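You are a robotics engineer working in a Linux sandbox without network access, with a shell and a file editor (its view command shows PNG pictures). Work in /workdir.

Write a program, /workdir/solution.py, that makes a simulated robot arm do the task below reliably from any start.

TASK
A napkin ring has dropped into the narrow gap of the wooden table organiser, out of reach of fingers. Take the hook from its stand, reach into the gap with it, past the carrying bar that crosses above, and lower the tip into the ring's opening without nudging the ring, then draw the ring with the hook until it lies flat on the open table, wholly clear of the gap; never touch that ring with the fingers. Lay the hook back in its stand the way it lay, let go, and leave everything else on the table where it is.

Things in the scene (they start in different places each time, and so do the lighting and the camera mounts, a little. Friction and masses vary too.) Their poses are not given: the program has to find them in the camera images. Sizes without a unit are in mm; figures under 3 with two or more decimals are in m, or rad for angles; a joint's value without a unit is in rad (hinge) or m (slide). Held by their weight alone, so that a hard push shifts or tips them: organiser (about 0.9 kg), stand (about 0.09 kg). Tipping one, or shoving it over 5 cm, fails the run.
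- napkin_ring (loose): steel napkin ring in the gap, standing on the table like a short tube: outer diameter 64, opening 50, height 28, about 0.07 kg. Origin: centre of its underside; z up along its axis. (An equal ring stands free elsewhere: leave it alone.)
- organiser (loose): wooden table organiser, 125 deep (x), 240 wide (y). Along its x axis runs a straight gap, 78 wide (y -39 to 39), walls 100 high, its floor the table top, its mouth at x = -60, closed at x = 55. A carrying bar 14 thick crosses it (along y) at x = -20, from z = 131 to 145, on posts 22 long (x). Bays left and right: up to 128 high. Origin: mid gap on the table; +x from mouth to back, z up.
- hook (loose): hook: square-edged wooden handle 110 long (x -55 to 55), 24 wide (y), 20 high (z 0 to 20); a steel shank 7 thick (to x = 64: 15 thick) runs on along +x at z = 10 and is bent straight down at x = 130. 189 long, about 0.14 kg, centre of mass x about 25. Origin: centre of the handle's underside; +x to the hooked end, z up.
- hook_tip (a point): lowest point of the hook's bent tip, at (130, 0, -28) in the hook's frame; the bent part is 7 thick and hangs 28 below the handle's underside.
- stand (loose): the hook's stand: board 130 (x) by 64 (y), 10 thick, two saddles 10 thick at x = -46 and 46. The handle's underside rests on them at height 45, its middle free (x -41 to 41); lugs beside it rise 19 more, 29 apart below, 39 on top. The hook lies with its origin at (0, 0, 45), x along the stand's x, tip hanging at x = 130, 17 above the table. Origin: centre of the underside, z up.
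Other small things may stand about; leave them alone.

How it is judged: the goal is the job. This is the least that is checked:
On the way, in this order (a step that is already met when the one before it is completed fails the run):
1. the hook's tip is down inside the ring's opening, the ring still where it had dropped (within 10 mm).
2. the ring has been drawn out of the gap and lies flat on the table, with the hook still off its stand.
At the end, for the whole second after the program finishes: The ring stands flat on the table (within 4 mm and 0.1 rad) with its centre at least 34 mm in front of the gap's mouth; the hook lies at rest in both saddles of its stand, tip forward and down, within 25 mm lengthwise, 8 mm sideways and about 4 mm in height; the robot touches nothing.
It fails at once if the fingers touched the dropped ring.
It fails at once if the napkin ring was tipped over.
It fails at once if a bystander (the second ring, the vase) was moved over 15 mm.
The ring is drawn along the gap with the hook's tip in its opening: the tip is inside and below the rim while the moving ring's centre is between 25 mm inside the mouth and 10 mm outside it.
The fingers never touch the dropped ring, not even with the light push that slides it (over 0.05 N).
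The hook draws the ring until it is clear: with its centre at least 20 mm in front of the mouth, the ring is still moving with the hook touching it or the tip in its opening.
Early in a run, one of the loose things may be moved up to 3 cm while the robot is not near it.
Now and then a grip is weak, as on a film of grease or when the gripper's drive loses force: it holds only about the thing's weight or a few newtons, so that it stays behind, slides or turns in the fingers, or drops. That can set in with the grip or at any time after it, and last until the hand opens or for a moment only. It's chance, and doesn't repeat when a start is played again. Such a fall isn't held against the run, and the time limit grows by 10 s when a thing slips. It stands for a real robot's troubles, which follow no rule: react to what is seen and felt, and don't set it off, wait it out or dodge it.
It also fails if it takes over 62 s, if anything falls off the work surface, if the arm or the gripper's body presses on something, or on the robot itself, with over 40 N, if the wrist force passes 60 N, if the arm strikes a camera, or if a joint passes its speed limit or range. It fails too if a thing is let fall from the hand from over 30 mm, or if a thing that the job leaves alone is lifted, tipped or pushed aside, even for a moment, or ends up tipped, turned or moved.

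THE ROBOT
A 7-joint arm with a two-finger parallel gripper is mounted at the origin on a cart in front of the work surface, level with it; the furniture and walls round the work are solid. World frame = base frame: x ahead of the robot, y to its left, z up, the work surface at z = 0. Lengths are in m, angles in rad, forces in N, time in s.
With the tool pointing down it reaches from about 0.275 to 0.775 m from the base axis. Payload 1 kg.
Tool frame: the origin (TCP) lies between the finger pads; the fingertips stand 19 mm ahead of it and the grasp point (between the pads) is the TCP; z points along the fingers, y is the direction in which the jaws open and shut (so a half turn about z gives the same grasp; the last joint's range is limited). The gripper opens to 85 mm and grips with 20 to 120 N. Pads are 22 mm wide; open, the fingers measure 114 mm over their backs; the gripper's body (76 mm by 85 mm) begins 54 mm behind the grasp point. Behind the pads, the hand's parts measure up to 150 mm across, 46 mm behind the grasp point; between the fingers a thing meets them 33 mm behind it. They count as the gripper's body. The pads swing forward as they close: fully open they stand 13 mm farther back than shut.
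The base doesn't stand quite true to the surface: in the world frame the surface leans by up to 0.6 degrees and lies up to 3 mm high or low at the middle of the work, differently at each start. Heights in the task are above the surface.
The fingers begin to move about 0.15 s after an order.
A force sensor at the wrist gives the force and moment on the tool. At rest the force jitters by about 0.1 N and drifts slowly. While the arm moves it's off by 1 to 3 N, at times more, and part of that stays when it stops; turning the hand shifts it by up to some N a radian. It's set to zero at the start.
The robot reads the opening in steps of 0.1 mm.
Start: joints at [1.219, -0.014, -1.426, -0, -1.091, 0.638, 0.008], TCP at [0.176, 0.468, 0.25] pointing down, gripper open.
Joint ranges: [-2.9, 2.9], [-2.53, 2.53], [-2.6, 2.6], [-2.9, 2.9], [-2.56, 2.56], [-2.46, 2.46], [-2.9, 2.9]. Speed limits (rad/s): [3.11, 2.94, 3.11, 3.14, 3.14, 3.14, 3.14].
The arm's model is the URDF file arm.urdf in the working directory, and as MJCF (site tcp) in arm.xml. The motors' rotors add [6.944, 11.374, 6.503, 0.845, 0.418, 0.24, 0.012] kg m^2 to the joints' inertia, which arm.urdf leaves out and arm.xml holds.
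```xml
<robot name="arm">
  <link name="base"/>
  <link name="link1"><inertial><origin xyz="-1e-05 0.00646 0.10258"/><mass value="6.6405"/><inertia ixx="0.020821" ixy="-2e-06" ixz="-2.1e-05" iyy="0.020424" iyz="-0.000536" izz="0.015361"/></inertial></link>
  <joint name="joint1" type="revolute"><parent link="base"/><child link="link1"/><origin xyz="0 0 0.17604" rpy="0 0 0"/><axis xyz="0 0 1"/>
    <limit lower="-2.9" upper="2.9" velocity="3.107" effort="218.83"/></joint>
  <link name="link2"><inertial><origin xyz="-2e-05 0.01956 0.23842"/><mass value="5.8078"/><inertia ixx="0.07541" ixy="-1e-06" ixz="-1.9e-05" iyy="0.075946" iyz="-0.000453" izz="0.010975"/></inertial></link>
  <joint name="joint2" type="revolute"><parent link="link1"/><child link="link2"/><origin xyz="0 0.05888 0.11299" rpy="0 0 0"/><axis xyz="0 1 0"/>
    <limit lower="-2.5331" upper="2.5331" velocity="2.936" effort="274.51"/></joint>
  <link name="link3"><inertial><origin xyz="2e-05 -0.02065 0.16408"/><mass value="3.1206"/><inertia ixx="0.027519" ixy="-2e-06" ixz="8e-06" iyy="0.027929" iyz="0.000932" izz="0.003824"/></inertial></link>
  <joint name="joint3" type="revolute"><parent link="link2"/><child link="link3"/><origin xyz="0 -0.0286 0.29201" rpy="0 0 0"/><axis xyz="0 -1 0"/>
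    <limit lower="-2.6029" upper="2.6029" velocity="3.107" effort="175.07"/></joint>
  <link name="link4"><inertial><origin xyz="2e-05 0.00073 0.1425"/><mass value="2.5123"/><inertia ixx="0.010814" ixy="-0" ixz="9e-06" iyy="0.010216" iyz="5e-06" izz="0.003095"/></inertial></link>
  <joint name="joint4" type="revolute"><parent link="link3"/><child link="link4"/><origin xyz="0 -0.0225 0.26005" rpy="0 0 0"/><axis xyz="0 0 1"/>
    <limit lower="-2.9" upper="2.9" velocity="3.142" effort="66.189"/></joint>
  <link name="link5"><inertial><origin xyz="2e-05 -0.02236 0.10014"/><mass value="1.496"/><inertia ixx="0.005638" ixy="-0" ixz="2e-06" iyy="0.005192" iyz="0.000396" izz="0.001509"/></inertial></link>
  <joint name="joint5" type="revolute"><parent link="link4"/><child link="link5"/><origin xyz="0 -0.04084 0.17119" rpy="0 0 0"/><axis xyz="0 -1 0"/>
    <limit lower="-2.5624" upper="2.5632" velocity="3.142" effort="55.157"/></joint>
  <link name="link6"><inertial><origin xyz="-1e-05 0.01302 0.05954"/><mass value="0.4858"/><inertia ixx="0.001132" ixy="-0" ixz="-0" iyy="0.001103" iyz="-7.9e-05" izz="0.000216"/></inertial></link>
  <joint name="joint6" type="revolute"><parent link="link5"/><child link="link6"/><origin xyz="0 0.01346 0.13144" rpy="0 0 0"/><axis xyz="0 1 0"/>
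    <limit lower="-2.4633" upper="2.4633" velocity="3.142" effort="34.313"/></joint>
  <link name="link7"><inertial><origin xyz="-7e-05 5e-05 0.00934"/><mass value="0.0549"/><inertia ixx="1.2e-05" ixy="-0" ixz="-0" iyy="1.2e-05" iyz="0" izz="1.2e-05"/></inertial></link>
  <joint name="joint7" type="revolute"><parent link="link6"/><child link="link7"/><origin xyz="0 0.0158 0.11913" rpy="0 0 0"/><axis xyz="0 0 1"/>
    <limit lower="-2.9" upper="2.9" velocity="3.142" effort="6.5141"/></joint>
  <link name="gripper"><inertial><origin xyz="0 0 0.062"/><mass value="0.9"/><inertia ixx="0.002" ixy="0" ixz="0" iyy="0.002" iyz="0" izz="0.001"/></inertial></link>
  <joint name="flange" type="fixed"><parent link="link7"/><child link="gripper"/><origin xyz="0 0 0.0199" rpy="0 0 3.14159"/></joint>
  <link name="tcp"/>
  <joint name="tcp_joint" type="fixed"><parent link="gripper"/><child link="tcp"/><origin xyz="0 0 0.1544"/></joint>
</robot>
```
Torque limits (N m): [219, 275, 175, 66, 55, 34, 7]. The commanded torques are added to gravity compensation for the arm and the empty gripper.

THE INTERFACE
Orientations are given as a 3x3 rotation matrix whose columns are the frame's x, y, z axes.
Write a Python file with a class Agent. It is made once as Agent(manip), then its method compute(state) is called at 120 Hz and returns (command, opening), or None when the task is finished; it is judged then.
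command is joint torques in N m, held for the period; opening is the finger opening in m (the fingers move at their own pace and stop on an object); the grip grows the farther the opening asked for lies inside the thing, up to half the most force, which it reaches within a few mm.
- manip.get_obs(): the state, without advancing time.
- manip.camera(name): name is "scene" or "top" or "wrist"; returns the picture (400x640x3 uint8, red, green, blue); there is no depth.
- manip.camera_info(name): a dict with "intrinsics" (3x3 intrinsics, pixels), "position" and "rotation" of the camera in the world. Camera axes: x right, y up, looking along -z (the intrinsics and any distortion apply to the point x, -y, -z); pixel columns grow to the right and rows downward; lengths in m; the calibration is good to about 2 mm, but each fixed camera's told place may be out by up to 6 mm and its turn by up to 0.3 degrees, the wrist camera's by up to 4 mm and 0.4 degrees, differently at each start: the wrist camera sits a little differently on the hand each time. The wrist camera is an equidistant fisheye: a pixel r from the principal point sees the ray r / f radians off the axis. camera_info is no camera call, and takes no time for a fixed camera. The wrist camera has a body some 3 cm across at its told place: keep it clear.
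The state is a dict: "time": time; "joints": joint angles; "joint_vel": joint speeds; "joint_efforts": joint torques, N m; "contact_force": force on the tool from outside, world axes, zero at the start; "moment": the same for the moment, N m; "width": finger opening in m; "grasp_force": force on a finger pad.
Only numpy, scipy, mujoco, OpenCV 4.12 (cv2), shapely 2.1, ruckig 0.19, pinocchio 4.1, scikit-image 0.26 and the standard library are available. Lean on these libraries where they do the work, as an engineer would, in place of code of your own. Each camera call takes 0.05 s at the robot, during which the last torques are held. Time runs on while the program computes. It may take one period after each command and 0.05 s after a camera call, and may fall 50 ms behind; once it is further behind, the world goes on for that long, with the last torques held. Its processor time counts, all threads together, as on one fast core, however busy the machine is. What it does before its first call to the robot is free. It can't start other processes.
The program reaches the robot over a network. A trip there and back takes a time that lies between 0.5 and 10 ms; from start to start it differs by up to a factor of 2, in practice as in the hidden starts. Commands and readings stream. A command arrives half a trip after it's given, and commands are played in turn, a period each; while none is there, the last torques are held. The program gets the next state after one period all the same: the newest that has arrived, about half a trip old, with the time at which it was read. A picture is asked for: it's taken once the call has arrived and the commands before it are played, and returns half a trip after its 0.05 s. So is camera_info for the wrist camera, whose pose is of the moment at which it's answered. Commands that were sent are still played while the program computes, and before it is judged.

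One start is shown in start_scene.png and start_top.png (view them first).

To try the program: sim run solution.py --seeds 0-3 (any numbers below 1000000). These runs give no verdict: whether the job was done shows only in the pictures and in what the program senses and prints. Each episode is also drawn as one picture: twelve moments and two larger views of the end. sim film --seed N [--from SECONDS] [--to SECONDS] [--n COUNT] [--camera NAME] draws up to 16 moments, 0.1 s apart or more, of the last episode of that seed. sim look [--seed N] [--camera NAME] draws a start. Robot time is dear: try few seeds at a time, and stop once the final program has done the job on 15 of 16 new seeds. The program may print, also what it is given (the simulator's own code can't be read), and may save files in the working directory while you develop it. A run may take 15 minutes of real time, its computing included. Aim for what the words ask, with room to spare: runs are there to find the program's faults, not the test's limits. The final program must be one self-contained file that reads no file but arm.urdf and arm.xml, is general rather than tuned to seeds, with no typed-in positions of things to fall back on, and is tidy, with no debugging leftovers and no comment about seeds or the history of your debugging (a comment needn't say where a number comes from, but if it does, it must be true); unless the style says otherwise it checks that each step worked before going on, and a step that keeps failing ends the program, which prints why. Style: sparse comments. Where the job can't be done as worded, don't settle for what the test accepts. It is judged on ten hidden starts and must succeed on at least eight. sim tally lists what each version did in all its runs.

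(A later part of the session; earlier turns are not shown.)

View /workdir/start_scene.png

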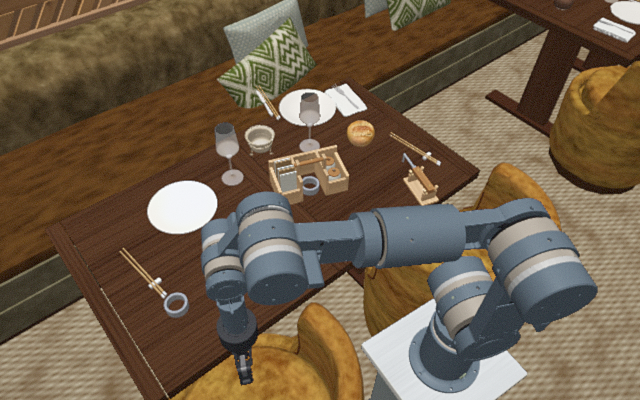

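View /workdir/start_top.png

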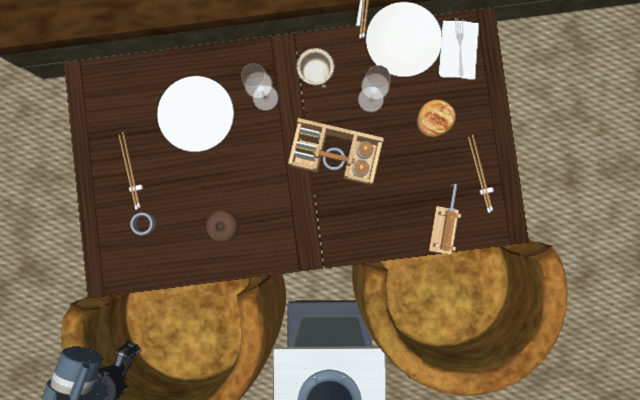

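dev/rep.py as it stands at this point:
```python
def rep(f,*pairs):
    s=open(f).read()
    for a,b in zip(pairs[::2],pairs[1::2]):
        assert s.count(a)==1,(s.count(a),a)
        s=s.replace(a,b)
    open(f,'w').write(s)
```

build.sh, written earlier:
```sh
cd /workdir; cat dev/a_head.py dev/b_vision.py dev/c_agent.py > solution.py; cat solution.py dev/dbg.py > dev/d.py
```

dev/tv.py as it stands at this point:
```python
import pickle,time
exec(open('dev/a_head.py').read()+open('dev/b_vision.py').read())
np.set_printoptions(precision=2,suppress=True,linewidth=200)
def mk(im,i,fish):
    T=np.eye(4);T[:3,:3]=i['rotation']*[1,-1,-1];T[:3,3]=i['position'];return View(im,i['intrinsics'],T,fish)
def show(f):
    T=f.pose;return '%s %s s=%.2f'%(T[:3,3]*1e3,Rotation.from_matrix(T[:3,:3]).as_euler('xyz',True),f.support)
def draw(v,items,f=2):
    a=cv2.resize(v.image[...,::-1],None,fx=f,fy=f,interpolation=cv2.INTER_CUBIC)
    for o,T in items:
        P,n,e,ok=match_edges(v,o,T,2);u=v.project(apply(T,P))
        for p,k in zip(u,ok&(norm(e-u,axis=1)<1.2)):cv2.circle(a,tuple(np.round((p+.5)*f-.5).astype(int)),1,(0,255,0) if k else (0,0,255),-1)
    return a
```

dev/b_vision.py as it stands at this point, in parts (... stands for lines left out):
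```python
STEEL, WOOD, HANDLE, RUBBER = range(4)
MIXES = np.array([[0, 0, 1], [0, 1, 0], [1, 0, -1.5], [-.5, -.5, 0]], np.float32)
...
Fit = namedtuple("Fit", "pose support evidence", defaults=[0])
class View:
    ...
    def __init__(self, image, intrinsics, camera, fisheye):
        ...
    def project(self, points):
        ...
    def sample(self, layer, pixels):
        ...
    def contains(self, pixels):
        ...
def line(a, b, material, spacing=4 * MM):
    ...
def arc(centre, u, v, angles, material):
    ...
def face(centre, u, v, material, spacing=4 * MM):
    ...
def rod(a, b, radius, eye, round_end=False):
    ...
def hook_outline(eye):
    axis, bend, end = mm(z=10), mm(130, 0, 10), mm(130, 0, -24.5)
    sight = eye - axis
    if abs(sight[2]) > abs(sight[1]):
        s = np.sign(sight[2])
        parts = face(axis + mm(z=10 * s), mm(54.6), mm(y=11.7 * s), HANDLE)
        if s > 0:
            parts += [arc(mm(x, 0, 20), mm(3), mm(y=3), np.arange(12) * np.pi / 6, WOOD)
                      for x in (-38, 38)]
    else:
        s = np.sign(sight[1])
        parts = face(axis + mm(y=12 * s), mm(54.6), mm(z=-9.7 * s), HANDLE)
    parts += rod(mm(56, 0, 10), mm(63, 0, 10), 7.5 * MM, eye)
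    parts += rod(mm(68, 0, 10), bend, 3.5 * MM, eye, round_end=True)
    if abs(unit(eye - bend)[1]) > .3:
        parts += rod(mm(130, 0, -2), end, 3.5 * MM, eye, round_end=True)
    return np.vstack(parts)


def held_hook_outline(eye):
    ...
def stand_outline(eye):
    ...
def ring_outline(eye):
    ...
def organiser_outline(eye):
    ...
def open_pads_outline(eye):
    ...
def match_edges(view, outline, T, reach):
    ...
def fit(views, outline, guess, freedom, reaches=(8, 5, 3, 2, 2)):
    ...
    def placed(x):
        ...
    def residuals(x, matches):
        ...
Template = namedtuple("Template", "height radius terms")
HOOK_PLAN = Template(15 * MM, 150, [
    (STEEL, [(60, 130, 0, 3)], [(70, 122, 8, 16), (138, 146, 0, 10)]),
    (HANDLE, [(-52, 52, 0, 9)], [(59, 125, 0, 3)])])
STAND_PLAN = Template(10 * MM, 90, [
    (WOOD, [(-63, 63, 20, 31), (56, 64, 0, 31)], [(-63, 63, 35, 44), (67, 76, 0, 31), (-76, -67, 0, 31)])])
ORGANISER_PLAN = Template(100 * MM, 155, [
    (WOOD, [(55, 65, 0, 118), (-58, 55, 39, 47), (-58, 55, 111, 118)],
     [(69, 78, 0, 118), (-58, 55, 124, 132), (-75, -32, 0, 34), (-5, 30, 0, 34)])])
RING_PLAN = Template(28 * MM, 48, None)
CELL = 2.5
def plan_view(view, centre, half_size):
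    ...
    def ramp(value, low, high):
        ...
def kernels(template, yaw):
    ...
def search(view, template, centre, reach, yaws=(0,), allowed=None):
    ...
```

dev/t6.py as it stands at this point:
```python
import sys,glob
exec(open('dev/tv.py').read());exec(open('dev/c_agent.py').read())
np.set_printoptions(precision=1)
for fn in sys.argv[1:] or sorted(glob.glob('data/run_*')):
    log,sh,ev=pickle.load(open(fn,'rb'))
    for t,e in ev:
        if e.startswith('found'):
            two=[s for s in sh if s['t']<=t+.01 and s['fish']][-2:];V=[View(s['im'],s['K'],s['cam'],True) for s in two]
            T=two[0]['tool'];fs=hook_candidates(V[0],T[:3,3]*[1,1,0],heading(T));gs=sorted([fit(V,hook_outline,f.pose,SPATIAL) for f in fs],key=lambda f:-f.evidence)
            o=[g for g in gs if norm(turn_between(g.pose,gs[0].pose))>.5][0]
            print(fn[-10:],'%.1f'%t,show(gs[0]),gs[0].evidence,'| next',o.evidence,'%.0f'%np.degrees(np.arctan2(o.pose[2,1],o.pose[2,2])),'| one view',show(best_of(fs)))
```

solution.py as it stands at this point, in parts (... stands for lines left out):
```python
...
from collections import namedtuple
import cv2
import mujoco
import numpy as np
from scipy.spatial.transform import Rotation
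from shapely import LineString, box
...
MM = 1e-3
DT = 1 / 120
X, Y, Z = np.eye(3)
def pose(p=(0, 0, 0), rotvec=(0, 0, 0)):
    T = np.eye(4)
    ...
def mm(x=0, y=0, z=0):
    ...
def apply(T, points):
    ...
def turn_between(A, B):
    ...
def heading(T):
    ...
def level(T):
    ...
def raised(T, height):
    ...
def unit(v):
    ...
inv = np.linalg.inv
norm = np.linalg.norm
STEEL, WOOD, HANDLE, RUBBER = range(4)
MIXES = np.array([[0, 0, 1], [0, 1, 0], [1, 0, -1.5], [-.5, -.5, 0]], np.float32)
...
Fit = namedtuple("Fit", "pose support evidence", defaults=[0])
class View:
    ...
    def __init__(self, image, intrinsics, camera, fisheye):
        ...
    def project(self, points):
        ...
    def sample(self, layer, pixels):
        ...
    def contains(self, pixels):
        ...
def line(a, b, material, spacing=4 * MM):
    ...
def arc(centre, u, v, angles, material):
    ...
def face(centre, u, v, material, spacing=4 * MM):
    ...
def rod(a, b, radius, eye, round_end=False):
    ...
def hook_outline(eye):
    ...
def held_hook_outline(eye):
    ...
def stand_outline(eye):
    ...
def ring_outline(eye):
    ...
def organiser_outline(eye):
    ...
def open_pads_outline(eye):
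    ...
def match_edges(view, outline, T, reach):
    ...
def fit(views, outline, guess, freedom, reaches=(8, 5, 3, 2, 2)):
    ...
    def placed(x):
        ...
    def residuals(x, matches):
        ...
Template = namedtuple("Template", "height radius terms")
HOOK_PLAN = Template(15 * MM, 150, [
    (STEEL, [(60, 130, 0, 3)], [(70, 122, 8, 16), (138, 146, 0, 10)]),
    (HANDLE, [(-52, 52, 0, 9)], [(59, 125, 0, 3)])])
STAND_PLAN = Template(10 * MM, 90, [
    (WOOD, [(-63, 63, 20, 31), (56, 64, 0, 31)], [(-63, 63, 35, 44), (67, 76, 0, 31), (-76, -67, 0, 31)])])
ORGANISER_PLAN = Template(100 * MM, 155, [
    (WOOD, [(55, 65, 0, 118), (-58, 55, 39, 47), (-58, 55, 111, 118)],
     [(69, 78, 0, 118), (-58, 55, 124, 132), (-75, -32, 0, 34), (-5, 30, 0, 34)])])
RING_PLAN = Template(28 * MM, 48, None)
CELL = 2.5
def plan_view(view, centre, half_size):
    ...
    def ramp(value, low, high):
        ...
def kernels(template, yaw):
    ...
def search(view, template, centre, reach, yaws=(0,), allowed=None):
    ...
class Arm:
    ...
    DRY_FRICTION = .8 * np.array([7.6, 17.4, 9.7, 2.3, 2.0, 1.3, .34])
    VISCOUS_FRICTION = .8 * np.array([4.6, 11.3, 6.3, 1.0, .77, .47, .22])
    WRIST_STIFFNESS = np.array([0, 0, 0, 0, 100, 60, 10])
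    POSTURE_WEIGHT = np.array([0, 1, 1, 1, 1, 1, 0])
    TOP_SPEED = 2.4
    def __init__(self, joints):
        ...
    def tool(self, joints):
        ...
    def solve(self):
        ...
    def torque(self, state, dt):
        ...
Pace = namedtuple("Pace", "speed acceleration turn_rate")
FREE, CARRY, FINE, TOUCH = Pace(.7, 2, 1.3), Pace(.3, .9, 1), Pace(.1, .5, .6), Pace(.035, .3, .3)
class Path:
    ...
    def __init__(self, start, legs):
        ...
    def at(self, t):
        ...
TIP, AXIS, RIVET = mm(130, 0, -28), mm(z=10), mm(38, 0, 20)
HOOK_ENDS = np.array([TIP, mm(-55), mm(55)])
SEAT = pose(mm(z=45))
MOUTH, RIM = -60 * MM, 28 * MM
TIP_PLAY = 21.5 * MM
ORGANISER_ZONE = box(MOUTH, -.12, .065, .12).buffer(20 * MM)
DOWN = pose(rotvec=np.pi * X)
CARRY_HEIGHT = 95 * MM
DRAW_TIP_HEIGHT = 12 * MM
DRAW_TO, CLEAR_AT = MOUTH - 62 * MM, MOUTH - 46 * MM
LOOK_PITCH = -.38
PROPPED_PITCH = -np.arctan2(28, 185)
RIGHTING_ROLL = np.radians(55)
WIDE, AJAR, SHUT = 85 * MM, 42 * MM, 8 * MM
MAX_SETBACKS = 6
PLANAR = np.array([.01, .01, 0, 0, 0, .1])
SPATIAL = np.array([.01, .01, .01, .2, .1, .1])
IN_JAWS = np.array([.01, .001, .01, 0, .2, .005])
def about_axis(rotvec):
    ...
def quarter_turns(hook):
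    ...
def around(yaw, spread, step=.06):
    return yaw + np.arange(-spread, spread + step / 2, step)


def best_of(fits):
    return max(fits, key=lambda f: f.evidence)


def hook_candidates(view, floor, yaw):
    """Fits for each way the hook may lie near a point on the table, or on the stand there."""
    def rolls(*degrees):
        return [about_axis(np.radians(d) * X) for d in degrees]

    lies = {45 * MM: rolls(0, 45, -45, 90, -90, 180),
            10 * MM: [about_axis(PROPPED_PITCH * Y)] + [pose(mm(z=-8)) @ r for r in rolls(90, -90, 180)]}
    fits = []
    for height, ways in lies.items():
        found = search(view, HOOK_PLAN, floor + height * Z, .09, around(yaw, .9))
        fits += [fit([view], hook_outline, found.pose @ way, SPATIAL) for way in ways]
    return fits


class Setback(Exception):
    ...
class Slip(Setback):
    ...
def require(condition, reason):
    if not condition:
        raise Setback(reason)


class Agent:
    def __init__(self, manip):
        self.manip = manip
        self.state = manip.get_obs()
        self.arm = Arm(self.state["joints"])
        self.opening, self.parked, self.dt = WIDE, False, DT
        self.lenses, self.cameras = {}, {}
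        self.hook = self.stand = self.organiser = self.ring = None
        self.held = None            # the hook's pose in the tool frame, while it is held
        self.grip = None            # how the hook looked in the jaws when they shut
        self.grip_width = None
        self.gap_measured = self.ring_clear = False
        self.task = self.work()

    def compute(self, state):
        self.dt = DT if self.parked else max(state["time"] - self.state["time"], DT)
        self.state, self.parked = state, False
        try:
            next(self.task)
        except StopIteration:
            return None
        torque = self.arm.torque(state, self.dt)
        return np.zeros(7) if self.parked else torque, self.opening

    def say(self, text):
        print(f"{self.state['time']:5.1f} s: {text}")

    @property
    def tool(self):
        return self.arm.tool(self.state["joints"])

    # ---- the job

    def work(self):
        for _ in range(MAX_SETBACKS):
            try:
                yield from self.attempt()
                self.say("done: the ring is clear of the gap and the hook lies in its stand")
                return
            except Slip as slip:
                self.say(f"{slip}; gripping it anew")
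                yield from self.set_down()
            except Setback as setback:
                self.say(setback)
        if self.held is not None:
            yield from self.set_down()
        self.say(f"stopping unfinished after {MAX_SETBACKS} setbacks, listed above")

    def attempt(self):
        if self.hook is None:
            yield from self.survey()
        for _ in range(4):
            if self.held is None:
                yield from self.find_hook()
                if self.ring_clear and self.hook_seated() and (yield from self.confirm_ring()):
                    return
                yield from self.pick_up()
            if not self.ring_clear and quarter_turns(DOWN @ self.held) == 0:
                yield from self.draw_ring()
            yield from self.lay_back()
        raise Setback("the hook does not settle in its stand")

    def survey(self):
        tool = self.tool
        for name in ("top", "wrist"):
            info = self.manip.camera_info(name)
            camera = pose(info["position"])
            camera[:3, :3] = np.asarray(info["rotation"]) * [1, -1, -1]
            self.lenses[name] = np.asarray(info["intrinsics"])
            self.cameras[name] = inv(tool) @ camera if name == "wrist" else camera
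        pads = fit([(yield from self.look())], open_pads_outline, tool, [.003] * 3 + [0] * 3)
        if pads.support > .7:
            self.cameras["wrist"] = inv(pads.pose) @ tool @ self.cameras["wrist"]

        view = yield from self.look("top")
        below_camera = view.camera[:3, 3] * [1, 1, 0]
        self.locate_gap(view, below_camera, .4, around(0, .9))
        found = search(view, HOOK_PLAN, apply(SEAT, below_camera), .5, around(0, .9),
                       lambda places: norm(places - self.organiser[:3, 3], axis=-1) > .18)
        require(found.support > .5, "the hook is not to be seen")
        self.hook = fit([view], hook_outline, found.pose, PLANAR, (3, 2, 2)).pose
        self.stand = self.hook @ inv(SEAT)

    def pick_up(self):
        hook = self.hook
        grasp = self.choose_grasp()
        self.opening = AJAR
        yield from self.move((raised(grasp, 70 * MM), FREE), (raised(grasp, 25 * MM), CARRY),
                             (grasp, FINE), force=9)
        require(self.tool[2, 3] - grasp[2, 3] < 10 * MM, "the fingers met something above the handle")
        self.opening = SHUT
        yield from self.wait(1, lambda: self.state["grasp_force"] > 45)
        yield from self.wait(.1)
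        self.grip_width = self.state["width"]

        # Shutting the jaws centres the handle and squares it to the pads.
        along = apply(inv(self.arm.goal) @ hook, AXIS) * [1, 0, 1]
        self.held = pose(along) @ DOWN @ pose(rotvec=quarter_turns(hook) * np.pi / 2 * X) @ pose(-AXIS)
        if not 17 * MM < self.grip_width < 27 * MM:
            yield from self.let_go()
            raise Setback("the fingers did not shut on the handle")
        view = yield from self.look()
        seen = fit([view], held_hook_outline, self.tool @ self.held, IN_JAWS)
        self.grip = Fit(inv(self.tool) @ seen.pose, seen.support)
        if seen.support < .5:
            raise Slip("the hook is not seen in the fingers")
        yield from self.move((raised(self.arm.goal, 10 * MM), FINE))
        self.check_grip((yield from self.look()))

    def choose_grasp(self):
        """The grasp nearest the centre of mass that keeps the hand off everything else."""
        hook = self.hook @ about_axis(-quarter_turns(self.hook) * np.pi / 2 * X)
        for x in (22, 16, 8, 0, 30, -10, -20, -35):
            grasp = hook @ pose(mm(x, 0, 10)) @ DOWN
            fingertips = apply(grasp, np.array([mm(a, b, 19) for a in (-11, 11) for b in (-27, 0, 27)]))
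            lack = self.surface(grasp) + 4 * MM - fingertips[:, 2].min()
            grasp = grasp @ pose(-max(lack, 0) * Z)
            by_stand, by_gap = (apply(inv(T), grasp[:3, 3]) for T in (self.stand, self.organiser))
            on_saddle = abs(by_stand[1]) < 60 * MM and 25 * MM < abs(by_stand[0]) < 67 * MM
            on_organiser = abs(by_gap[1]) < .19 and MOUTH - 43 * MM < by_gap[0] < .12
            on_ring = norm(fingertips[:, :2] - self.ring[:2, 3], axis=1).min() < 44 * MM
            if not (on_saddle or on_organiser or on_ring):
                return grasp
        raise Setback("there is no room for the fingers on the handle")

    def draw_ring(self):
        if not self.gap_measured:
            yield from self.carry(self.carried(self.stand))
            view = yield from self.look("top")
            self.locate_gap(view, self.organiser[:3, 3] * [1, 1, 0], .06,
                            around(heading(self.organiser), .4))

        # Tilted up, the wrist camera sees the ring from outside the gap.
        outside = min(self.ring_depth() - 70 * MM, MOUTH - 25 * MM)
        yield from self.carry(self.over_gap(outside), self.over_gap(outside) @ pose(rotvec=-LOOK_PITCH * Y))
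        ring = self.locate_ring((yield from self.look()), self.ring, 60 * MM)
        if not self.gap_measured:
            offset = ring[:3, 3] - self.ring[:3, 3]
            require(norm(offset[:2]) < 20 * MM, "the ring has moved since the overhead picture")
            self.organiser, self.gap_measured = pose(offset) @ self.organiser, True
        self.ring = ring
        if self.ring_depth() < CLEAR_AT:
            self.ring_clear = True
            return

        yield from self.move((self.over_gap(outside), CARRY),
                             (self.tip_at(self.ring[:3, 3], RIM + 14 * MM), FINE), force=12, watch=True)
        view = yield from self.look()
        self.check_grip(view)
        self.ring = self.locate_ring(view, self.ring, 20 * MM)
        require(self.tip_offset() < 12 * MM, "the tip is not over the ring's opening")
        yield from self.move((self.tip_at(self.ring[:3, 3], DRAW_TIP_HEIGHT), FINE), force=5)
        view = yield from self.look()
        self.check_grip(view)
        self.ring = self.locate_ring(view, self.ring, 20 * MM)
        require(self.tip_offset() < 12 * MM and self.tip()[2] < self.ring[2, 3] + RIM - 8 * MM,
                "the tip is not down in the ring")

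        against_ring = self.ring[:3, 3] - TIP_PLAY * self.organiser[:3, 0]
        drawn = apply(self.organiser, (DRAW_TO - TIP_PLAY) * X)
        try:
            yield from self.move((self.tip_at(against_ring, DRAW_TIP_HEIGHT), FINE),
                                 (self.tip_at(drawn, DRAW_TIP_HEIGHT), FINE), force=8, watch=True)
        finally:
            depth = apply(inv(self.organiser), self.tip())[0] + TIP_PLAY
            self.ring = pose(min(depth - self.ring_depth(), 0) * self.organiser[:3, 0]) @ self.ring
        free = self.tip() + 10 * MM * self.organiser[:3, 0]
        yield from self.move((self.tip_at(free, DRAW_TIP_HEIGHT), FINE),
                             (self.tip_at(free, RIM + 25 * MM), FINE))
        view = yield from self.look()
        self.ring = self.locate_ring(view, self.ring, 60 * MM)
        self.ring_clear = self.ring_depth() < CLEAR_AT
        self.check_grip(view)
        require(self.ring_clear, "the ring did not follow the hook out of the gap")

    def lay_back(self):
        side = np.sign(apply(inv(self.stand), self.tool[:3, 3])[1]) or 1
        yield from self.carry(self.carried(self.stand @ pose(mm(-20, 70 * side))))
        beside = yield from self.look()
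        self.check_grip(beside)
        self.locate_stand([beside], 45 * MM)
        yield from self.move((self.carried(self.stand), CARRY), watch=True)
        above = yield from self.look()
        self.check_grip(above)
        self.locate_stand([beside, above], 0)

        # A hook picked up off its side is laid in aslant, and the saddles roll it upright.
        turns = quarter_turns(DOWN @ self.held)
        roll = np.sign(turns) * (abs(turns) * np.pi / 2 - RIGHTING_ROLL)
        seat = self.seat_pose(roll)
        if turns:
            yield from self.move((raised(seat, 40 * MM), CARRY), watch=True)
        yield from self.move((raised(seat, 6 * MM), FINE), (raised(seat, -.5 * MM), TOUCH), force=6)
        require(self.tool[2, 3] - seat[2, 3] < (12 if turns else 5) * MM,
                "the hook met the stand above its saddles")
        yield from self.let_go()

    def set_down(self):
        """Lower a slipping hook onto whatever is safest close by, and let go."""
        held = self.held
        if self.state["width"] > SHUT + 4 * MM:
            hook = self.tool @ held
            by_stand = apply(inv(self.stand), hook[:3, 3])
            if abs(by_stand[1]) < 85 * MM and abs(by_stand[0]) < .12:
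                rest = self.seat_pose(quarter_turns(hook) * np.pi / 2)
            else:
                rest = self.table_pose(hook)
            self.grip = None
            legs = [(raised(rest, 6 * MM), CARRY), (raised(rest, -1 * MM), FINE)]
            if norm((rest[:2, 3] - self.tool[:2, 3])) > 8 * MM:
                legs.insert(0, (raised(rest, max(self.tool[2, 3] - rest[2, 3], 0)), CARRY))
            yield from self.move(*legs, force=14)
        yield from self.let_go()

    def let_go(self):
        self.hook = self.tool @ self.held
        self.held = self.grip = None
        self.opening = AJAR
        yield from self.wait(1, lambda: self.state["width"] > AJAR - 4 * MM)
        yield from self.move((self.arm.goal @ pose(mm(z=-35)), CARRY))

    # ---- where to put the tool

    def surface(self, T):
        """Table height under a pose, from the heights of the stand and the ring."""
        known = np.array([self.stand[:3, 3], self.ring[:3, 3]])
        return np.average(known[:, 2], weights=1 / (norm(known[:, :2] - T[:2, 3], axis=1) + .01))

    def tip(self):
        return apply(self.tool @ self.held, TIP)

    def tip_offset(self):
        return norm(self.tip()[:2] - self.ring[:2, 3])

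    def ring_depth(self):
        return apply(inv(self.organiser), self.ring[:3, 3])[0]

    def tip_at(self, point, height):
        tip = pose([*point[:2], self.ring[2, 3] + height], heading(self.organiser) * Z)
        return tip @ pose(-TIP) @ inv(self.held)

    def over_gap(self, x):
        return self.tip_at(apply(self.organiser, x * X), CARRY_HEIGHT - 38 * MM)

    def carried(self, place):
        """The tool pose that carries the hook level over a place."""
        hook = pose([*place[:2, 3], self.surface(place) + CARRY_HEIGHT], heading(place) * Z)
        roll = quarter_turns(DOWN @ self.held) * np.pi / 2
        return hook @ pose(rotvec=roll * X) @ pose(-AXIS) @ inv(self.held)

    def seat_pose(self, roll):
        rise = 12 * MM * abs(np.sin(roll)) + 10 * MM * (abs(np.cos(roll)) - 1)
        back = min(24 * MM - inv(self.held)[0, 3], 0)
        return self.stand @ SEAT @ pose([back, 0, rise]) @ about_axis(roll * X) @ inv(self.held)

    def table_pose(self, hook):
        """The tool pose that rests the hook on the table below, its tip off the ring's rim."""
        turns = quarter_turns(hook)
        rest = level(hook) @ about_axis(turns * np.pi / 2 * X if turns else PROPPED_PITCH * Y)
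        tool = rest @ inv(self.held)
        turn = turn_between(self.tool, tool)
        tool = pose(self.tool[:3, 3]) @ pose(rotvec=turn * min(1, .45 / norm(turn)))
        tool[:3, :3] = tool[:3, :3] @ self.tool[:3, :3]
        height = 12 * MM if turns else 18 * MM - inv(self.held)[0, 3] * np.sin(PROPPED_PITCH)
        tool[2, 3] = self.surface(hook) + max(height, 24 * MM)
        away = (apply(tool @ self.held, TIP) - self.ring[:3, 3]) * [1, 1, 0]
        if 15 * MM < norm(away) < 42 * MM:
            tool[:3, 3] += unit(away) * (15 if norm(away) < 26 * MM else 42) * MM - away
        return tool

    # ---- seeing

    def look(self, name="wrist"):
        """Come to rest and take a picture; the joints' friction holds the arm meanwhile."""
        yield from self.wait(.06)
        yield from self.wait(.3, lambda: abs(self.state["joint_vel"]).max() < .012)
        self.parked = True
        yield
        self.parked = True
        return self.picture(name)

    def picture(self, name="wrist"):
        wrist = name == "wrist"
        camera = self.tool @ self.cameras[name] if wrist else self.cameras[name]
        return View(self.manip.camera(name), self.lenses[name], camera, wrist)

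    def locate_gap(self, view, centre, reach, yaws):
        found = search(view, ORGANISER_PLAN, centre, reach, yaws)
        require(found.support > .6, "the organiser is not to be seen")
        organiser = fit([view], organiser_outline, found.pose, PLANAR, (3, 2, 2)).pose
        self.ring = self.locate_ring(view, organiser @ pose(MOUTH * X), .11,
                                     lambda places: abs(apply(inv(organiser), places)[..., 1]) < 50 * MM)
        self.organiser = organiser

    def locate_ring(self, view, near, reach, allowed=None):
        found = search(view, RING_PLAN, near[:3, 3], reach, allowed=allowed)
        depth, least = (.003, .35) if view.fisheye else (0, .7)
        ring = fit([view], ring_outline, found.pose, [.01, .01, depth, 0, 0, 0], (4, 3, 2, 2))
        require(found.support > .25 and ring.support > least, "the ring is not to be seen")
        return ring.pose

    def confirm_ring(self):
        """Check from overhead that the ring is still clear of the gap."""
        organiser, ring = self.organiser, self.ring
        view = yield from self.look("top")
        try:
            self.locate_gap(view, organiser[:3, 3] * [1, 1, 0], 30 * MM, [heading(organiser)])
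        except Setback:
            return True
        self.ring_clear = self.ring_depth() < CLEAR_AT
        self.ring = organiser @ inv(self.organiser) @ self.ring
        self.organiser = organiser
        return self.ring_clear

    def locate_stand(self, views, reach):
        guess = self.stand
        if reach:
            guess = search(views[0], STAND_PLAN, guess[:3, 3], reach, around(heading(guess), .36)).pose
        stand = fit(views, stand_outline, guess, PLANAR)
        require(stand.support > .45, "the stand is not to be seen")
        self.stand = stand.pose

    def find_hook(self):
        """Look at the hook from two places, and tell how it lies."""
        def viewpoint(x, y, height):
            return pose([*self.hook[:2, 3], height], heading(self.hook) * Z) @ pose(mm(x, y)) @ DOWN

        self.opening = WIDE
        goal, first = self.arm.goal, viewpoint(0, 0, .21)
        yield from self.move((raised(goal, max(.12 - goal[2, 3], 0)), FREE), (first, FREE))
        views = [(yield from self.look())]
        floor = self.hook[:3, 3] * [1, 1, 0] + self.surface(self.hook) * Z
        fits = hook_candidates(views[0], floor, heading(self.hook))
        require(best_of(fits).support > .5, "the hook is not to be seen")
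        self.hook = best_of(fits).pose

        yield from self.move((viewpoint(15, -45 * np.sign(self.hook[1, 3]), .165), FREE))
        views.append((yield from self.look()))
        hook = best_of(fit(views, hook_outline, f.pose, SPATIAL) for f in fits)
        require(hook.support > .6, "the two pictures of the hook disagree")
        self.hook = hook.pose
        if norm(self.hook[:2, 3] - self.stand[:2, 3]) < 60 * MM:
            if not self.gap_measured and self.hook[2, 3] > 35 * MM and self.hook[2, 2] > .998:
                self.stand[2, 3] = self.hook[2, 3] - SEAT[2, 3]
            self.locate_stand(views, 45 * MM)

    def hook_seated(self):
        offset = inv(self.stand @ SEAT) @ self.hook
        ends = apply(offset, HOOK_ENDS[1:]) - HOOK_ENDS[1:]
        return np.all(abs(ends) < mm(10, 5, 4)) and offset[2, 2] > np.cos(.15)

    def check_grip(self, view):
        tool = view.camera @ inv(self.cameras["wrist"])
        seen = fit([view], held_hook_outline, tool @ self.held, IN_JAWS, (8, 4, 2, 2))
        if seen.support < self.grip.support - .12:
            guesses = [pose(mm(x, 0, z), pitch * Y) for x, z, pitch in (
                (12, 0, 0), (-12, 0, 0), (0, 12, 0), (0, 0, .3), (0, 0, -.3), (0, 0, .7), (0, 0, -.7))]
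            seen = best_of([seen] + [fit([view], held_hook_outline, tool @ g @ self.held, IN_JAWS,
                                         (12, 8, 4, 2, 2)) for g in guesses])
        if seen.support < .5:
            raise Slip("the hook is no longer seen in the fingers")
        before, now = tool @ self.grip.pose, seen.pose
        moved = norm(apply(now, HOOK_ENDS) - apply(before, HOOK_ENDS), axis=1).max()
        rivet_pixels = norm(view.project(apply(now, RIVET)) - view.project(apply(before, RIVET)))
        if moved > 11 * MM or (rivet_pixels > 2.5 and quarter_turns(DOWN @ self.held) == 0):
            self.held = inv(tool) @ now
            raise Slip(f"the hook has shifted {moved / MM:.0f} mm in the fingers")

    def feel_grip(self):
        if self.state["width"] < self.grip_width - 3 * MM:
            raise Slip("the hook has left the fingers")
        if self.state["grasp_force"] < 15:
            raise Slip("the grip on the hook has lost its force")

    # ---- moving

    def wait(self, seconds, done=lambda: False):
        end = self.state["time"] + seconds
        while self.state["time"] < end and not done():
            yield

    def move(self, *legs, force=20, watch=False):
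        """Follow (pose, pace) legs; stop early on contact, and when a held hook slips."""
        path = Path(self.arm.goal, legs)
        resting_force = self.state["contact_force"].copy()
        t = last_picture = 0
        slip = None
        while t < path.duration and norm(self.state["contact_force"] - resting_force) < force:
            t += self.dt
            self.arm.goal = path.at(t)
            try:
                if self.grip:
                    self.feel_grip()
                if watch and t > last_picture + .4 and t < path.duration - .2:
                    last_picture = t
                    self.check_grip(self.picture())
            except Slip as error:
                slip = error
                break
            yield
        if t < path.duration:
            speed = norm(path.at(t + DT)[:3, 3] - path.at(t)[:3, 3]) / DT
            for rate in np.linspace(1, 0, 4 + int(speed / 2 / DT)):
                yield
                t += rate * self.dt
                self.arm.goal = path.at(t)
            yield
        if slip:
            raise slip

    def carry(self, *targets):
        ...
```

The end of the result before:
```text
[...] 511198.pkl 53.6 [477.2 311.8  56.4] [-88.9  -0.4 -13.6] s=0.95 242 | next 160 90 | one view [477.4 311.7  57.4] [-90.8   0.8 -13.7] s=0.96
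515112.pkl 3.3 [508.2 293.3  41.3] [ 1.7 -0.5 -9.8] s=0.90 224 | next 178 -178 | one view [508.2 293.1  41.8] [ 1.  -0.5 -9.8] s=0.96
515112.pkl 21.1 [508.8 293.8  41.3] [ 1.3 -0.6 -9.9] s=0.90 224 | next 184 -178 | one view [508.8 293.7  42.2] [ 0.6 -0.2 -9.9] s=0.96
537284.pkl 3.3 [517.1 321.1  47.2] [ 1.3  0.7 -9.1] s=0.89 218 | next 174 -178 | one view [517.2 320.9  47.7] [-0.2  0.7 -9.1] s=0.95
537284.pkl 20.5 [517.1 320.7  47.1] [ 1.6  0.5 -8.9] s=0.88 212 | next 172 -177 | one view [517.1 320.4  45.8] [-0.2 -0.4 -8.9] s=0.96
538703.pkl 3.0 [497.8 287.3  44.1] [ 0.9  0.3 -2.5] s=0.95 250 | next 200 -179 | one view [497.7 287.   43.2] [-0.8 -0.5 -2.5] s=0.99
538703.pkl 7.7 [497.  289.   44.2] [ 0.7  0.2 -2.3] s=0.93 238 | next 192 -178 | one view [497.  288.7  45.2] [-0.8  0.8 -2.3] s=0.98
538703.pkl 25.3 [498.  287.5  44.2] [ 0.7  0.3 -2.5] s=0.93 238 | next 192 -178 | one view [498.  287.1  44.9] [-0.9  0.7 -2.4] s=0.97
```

```bash
cd /workdir; cat > dev/e4.py <<'E'
from rep import rep
rep('dev/b_vision.py',"    if abs(unit(eye - bend)[1]) > .3:","    if sight[2] < 0 or abs(unit(eye - bend)[1]) > .3:")
s=open('dev/c_agent.py').read()
def between(a,b): return s[s.index(a):s.index(b)]
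rep('dev/c_agent.py',
between("    def set_down","    def let_go"),'''    def set_down(self):
        """Lower a slipping hook into the stand if that is near, else onto the table, and let go."""
        if not self.hook_gone():
            seen = self.see_grip(self.picture())
            self.held = seen.pose if seen.support > .5 else self.held
            hook = self.tool @ self.held
            by_stand = apply(inv(self.stand), hook[:3, 3])
            if abs(by_stand[1]) < 85 * MM and abs(by_stand[0]) < .12:
                rest = self.seat_pose(quarter_turns(hook) * np.pi / 2)
            else:
                rest = self.table_pose(hook)
            legs = [(raised(rest, 8 * MM), CARRY), (raised(rest, -1 * MM), FINE)]
            if norm(rest[:2, 3] - self.tool[:2, 3]) > 6 * MM:
                legs.insert(0, (raised(rest, max(self.tool[2, 3] - rest[2, 3], 0)), CARRY))
            self.grip = None
            yield from self.move(*legs, force=14, until=self.hook_gone)
        yield from self.let_go()

''',
between("        turns = quarter_turns(hook)\n        rest = level","        away = "),'''        if quarter_turns(hook):
            lean, height = 0, 24 * MM
        else:
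            sag = -np.arcsin((DOWN @ self.held)[2, 0])
            lean = np.clip(PROPPED_PITCH - sag, -.5, PROPPED_PITCH)
            x, _, z = inv(self.held)[:3, 3]
            height = max(z - (x + 55 * MM) * np.sin(PROPPED_PITCH), 24 * MM)
        tool = pose([*self.tool[:2, 3], self.surface(hook) + height], heading(hook) * Z)
        tool = tool @ pose(rotvec=lean * Y) @ DOWN
''',
between("    def check_grip","    # ---- moving"),'''    def see_grip(self, view):
        """The hook's pose in the tool frame, as a wrist picture shows it."""
        tool = view.camera @ inv(self.cameras["wrist"])
        seen = fit([view], held_hook_outline, tool @ self.held, IN_JAWS, (8, 4, 2, 2))
        if self.grip and seen.support < self.grip.support - .12:
            slips = [pose(mm(x, 0, z), pitch * Y) for x, z, pitch in (
                (12, 0, 0), (-12, 0, 0), (0, 12, 0), (0, 0, .3), (0, 0, -.3), (0, 0, .7), (0, 0, -.7))]
            seen = best_of([seen] + [fit([view], held_hook_outline, tool @ slip @ self.held, IN_JAWS,
                                         (12, 8, 4, 2, 2)) for slip in slips])
        return seen._replace(pose=inv(tool) @ seen.pose)

    def check_grip(self, view):
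        seen = self.see_grip(view)
        if seen.support < .5:
            raise Slip("the hook is no longer seen in the fingers")
        poses = self.grip.pose, seen.pose
        moved = norm(np.subtract(*(apply(T, HOOK_ENDS) for T in poses)), axis=1).max()

        # Depth varies with exposure; the rivet's place in the picture does not.
        tool = view.camera @ inv(self.cameras["wrist"])
        rivet_pixels = norm(np.subtract(*(view.project(apply(tool @ T, RIVET)) for T in poses)))
        if moved > 11 * MM or (rivet_pixels > 2.5 and not self.held_turns()):
            self.held = seen.pose
            raise Slip(f"the hook has shifted {moved / MM:.0f} mm in the fingers")

    def hook_gone(self):
        return self.state["width"] < self.grip_width - 3 * MM

    def feel_grip(self):
        if self.hook_gone():
            raise Slip("the hook has left the fingers")
        if self.state["grasp_force"] < 15:
            raise Slip("the grip on the hook has lost its force")

''',
'''        view = yield from self.look()
        seen = fit([view], held_hook_outline, self.tool @ self.held, IN_JAWS)
        self.grip = Fit(inv(self.tool) @ seen.pose, seen.support)
        if seen.support < .5:
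''','''        self.grip = self.see_grip((yield from self.look()))
        if self.grip.support < .5:
''',
"self.ring_clear and quarter_turns(DOWN @ self.held) == 0","self.ring_clear and not self.held_turns()",
"turns = quarter_turns(DOWN @ self.held)","turns = self.held_turns()",
"roll = quarter_turns(DOWN @ self.held)","roll = self.held_turns()",
"    def tip(self):",'''    def held_turns(self):
        return quarter_turns(DOWN @ self.held)

    def tip(self):''',
"force=20, watch=False):","force=20, watch=False, until=lambda: False):",
'''        while t < path.duration and norm(self.state["contact_force"] - resting_force) < force:
''','''        while t < path.duration and norm(self.state["contact_force"] - resting_force) < force and not until():
''',
"(raised(seat, -.5 * MM), TOUCH)","(raised(seat, .5 * MM), TOUCH)",
'''        self.opening = WIDE
        goal, first = self.arm.goal, viewpoint(0, 0, .21)
        yield from self.move((raised(goal, max(.12 - goal[2, 3], 0)), FREE), (first, FREE))
        views = [(yield from self.look())]
        floor = self.hook[:3, 3] * [1, 1, 0] + self.surface(self.hook) * Z
        fits = hook_candidates(views[0], floor, heading(self.hook))
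        require(best_of(fits).support > .5, "the hook is not to be seen")
''','''        if self.arm.goal[2, 3] < .08:
            yield from self.move((raised(self.arm.goal, .11 - self.arm.goal[2, 3]), FREE))
        self.opening = WIDE
        floor = self.hook[:3, 3] * [1, 1, 0] + self.surface(self.hook) * Z
        for height, reach, spread in ((.21, .09, .9), (.32, .18, 1.5)):
            yield from self.move((viewpoint(0, 0, height), FREE))
            views = [(yield from self.look())]
            fits = hook_candidates(views[0], floor, reach, around(heading(self.hook), spread))
            if best_of(fits).support > .6:
                break
        else:
            raise Setback("the hook is not to be seen")
''',
"def hook_candidates(view, floor, yaw):","def hook_candidates(view, floor, reach, yaws):",
".09, around(yaw, .9))","reach, yaws)",
'''        if norm(self.hook[:2, 3] - self.stand[:2, 3]) < 60 * MM:
            if not self.gap_measured and self.hook[2, 3] > 35 * MM and self.hook[2, 2] > .998:
                self.stand[2, 3] = self.hook[2, 3] - SEAT[2, 3]
''','''        if not self.hook_taken:
            self.stand = level(self.hook) @ inv(SEAT)
        if norm(self.hook[:2, 3] - self.stand[:2, 3]) < 60 * MM:
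''',
"self.gap_measured = self.ring_clear = False","self.hook_taken = self.gap_measured = self.ring_clear = False",
"        self.opening = SHUT\n","        self.opening, self.hook_taken = SHUT, True\n",
)
rep('dev/t6.py',"heading(T))",".09,around(heading(T),.9))")
E
PYTHONPATH=dev python dev/e4.py; sh dev/build.sh; OMP_NUM_THREADS=1 python dev/t6.py data/run_511198.pkl
cat > dev/inj.py <<'E'

_A2=Agent
class Agent(_A2):
    inj=None
    def compute(s,st):
        if s.inj and s.inj[2] and s.held is not None and st['time']<s.inj[0]+.45 and st['width']>.021:
            st=dict(st,grasp_force=59.)
        r=super().compute(st)
        if r is None: return r
        if SCEN and s.grip and (not s.inj or st['time']>s.inj[0]+3):
            cond,dur,op,mask=SCEN[0]
            tip=apply(inv(s.organiser),s.tip())
            if cond(s,tip*1e3):
                SCEN.pop(0); s.inj=(st['time']+dur,op,mask); s.say('INJECT tip %s'%(tip*1e3))
        if s.inj and st['time']<s.inj[0]: return r[0],s.inj[1]
        return r
E
mk(){ (cat dev/d.py dev/inj.py; echo "SCEN=[$2]") > dev/$1.py; }
mk i1 "(lambda s,t:abs(t[1])<230,.3,.028,0),(lambda s,t:t[2]<20 and t[0]<-45 and abs(t[1])<20 and s.gap_measured,.3,.028,0),(lambda s,t:s.ring_clear and abs(t[1])>120,.3,.028,0)"
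mk i2 "(lambda s,t:t[0]>-50 and abs(t[1])<20,.3,.028,0),(lambda s,t:s.ring_clear and abs(apply(inv(s.stand),s.tool[:3,3])[1])<.05,.3,.028,0)"
sim run dev/i1.py --seeds 6; sim run dev/i2.py --seeds 7
```

```text
511198.pkl 3.6 [481.2 327.4  45.7] [  0.9  -0.1 -12.9] s=0.96 258 | next 172 -179 | one view [481.1 327.4  46. ] [  1.1   0.2 -12.9] s=0.97
511198.pkl 13.6 [479.9 322.3  55.4] [-61.1  -0.2 -13.2] s=0.76 142 | next 102 -161 | one view [479.9 322.2  54.7] [-60.5  -0.1 -13.3] s=0.76
511198.pkl 23.6 [477.5 313.   56.4] [-89.4  -0.4 -13.3] s=0.95 240 | next 158 91 | one view [477.7 312.8  57.5] [-91.3   0.9 -13.3] s=0.96
511198.pkl 33.6 [480.5 324.4  45.7] [  0.9   0.1 -13.3] s=0.97 262 | next 176 -179 | one view [480.4 324.3  45.8] [  0.7   0.4 -13.4] s=0.98
511198.pkl 43.5 [479.7 321.3  55.5] [-62.1  -0.2 -13.8] s=0.78 148 | next 106 -165 | one view [479.8 321.2  54.7] [-61.7  -0.1 -13.9] s=0.78
511198.pkl 53.6 [477.2 311.8  56.4] [-88.9  -0.4 -13.6] s=0.95 242 | next 160 90 | one view [477.4 311.7  57.4] [-90.8   0.8 -13.7] s=0.96
seed 6: stopped at 60.10 s: the program stopped with an error, or used up its computing time (60.1 s, 1.66 s of it while the program computed)
  peaks (forces smoothed over 0.04 s; joint_speed as a share of its limit): {'wrist_N': 30.28, 'joint_speed': 0.63}
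  printed:
    Traceback (most recent call last):
      File "/workdir/dev/i1.py", line 918, in compute
        r=super().compute(st)
      File "/workdir/dev/i1.py", line 889, in compute
        if r is None or (st['time']>60 and len(s.log)%240==0): s.dump()
                                                               ~~~~~~^^
      File "/workdir/dev/i1.py", line 892, in dump
        n='data/run_%s.pkl'%abs(int(s.cameras['top'][0,3]*1e6)); pickle.dump((s.log,s.shots,s.ev),open(n,'wb'))
                                                                 ~~~~~~~~~~~^^^^^^^^^^^^^^^^^^^^^^^^^^^^^^^^^^^
    OSError: [Errno 27] File too large
      0.1 s: ring [690.5 -15.7   0. ] 
      0.1 s: survey cam [  71.8   -2.1 -120.1] hook [ 525.4 -310.5   45. ] [ 0.  0. -5.] org [706.6 -19.4   0. ] [ 0.   0.  -4.1] depth -16
      3.6 s: found [ 524.  -308.8   46.8] [-1.6  0.3 -4.8] stand [ 524.5 -308.2    1.8] [ 0.   0.  -4.7] rel [-0.4 -0.6  0. ] [-1.6  0.3 -0.1]
      5.8 s: held [22.7 -0.1 10.9] [-180.    -1.2   -0.2] sup 0.92
      6.5 s: ring [690.5 -15.7   0. ] tip [ 653.6 -320.1   58.3]
      7.1 s: INJECT tip [ -73.1 -229.    58.9]
      7.3 s: the grip on the hook has lost its force; gripping it anew
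      7.8 s: let go f [ 1.6 -3.1  0. ] rel [-62.4 109.6   3.8] [ 0.1 -4.6 -0.1]
     10.0 s: found [ 467.2 -190.8   16. ] [ 86.9   1.5 -13.7] stand [ 524.5 -308.2    1.8] [ 0.   0.  -4.7] rel [-66.7 112.3 -30.8] [86.9  1.5 -8.9]
     12.1 s: held [20.  10.4 10.3] [90.  -0.2  0. ] sup 0.81
     16.9 s: let go f [ 2.  -3.1  5.1] rel [-0.5  5.6  8.5] [34.9  0.3  0.1]
     19.8 s: found [ 523.9 -305.7   47.1] [-1.4  0.3 -4.5] stand [ 524.3 -307.6    1.8] [ 0.   0.  -4.4] rel [-0.5  1.8  0.3] [-1.4  0.3 -0.1]
     22.1 s: held [22.7 -0.1 11.4] [-180.    -1.1   -0.2] sup 0.91
     22.8 s: ring [690.5 -15.7   0. ] tip [ 653.4 -318.5   58.9]
     25.2 s: ring [691.4 -14.3  -1.1] tip [626.4 -13.2  99.3]
     27.2 s: ring [690.7 -14.5  -0.9] tip [691.2 -15.3  40.9]
     27.9 s: ring [690.7 -14.7  -1. ] tip [690.5 -15.4  11.5]
     28.7 s: INJECT tip [-45.2   1.1  12.1]
     29.0 s: the grip on the hook has lost its force; gripping it anew
     29.3 s: let go f [ 7.3  0.6 30.6] rel [-25.6 305.7 -26.7] [ 0.1 -4.6  1.2]
     31.8 s: found [523.5  -1.9  10.4] [-0.1 -8.9 -3.2] stand [ 524.3 -307.6    1.8] [ 0.   0.  -4.4] rel [-24.5 304.7 -36.4] [-0.1 -8.9  1.2]
     34.0 s: held [22.9 -0.1 12.5] [-180.    -1.9   -0.1] sup 0.89
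     36.0 s: ring [673.1 -13.2  -1.5] tip [607.5 -10.4  98.1]
     38.0 s: ring [672.  -13.4  -1. ] tip [672.8 -14.   40.4]
     38.7 s: ring [672.  -13.5  -1. ] tip [671.8 -14.3  11.4]
     41.8 s: ring [586.6  -9.2  -0.6] tip [574.9  -8.4  51.8]
     42.7 s: INJECT tip [ -91.3 -120.8   58.9]
     43.1 s: the grip on the hook has lost its force; gripping it anew
     43.3 s: let go f [ 0.1 -1.9 -2.4] rel [-37.  116.   21.8] [ 0.1 -2.  -0.2]
     45.5 s: found [ 502.6 -204.4   14.7] [-90.9   0.9   1. ] stand [ 524.3 -307.6    1.8] [ 0.   0.  -4.4] rel [-29.6 101.1 -32.1] [-90.9   0.9   5.4]
     47.6 s: held [ 20.2 -10.6   9.8] [-90.    0.2  -0. ] sup 0.88
     50.9 s: the hook has shifted 12 mm in the fingers; gripping it anew
     51.0 s: let go f [-1.4 -0.2 -2.4] rel [-16.5   6.7  31.6] [-45.4   1.   -0.2]
     53.7 s: found [ 523.8 -313.9   59. ] [-90.9   0.8  -5.7] stand [ 525.6 -304.     1.8] [ 0.   0.  -4.2] rel [ -1.  -10.   12.2] [-90.9   0.8  -1.6]
     56.0 s: held [20.8 -0.2 10. ] [-90.    0.2  -0. ] sup 0.97
seed 6 drawn, picture: /workdir/pics/film_9_6.png
1 run
seed 7: stopped at 60.15 s: the program stopped with an error, or used up its computing time (60.15 s, 1.84 s of it while the program computed)
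  peaks (forces smoothed over 0.04 s; joint_speed as a share of its limit): {'wrist_N': 43.39, 'joint_speed': 0.43}
  printed:
    Traceback (most recent call last):
      File "/workdir/dev/i2.py", line 918, in compute
        r=super().compute(st)
      File "/workdir/dev/i2.py", line 889, in compute
        if r is None or (st['time']>60 and len(s.log)%240==0): s.dump()
                                                               ~~~~~~^^
      File "/workdir/dev/i2.py", line 892, in dump
        n='data/run_%s.pkl'%abs(int(s.cameras['top'][0,3]*1e6)); pickle.dump((s.log,s.shots,s.ev),open(n,'wb'))
                                                                 ~~~~~~~~~~~^^^^^^^^^^^^^^^^^^^^^^^^^^^^^^^^^^^
    OSError: [Errno 27] File too large
      0.1 s: ring [703.4  48.4   0. ] 
      0.1 s: survey cam [  71.7    0.2 -121.9] hook [510.6 313.9  45. ] [0.  0.  9.8] org [707.5  46.3   0. ] [ 0.   0.  -9.3] depth -4
      2.9 s: found [511.6 315.   47.5] [ 1.4 -0.5  9.4] stand [512.1 315.    2.5] [0.  0.  9.4] rel [-0.5  0.   0. ] [ 1.4 -0.5  0. ]
      5.0 s: the grip on the hook has lost its force; gripping it anew
      5.3 s: let go f [-8.7 -4.  46. ] rel [-0.7  1.5  2.7] [0.1 0.  0.2]
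      7.6 s: found [511.5 316.7  47.7] [ 2.3 -0.3  9.6] stand [512.2 315.    2.5] [0.  0.  9.5] rel [-0.4  1.8  0.2] [ 2.3 -0.3  0.1]
      9.8 s: held [22.5 -0.1 11.1] [-180.   -2.   -0.] sup 0.92
     10.5 s: ring [703.4  48.4   0. ] tip [640.5 337.6  59.6]
     12.6 s: ring [705.3  49.6  -0.9] tip [629.5  58.9  99.3]
     13.9 s: INJECT tip [-46.   0.  50.]
     14.2 s: the grip on the hook has lost its force; gripping it anew
     14.5 s: let go f [-2.9 -0.3 -4. ] rel [   6.9 -247.4  -13.1] [  0.    3.7 -18.8]
     16.7 s: found [561.9  86.5  28.4] [172.8  -5.5  -6.1] stand [512.2 315.    2.5] [0.  0.  9.5] rel [  11.4 -233.6  -19.1] [172.8  -5.5 -15.6]
     19.0 s: held [19.8 -0.6  6.6] [-0.   1.3 -0.4] sup 0.62
     24.6 s: let go f [-0.3 -0.5 -0.8] rel [-0.1  8.1 22.5] [124.9   0.1   0.1]
     27.5 s: found [513.8 309.7  58.4] [-87.5  -0.6   9.6] stand [512.3 315.1   2.5] [0.  0.  9.7] rel [ 0.6 -5.6 10.9] [-87.5  -0.6  -0.1]
     29.8 s: held [21.1 -0.2  9.9] [-90.    0.1  -0. ] sup 0.95
     34.5 s: let go f [ 0.2 -2.5 -0.7] rel [-0.7 -5.9  7.5] [-35.    0.1   0. ]
     37.4 s: found [512.  312.4  47.4] [ 1.5 -0.2  9.6] stand [512.2 314.6   2.5] [0.  0.  9.5] rel [-0.6 -2.1 -0.1] [ 1.5 -0.2  0.1]
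     39.6 s: held [22.5 -0.1 11. ] [180.   -1.6   0. ] sup 0.91
     42.1 s: ring [705.5  49.9  -1.4] tip [631.4  60.1  98.4]
     44.2 s: ring [704.4  49.9  -1.7] tip [705.2  49.4  40.5]
     45.0 s: ring [704.6  49.9  -1.1] tip [704.1  49.2  10.6]
     48.6 s: ring [590.3  65.4  -1.4] tip [578.2  68.4  51.6]
     50.3 s: INJECT tip [-111.9  222.2   59.6]
     50.6 s: the grip on the hook has lost its force; gripping it anew
     50.8 s: let go f [-0.7 -2.1 -2. ] rel [-0.4 -0.2 38.7] [-0.1  0.1  0.2]
     53.0 s: found [513.3 309.   58.9] [-88.   -0.4   9.3] stand [512.4 314.7   2.5] [0.  0.  9.3] rel [-0.1 -5.8 11.4] [-88.   -0.4  -0. ]
     55.2 s: held [20.9 -0.2 10. ] [-90.   0.  -0.] sup 0.92
     59.9 s: let go f [ 0.1 -2.7  0.1] rel [-0.6 -5.9  7.6] [-35.    0.1   0. ]
seed 7 drawn, picture: /workdir/pics/film_10_7.png
1 run
```

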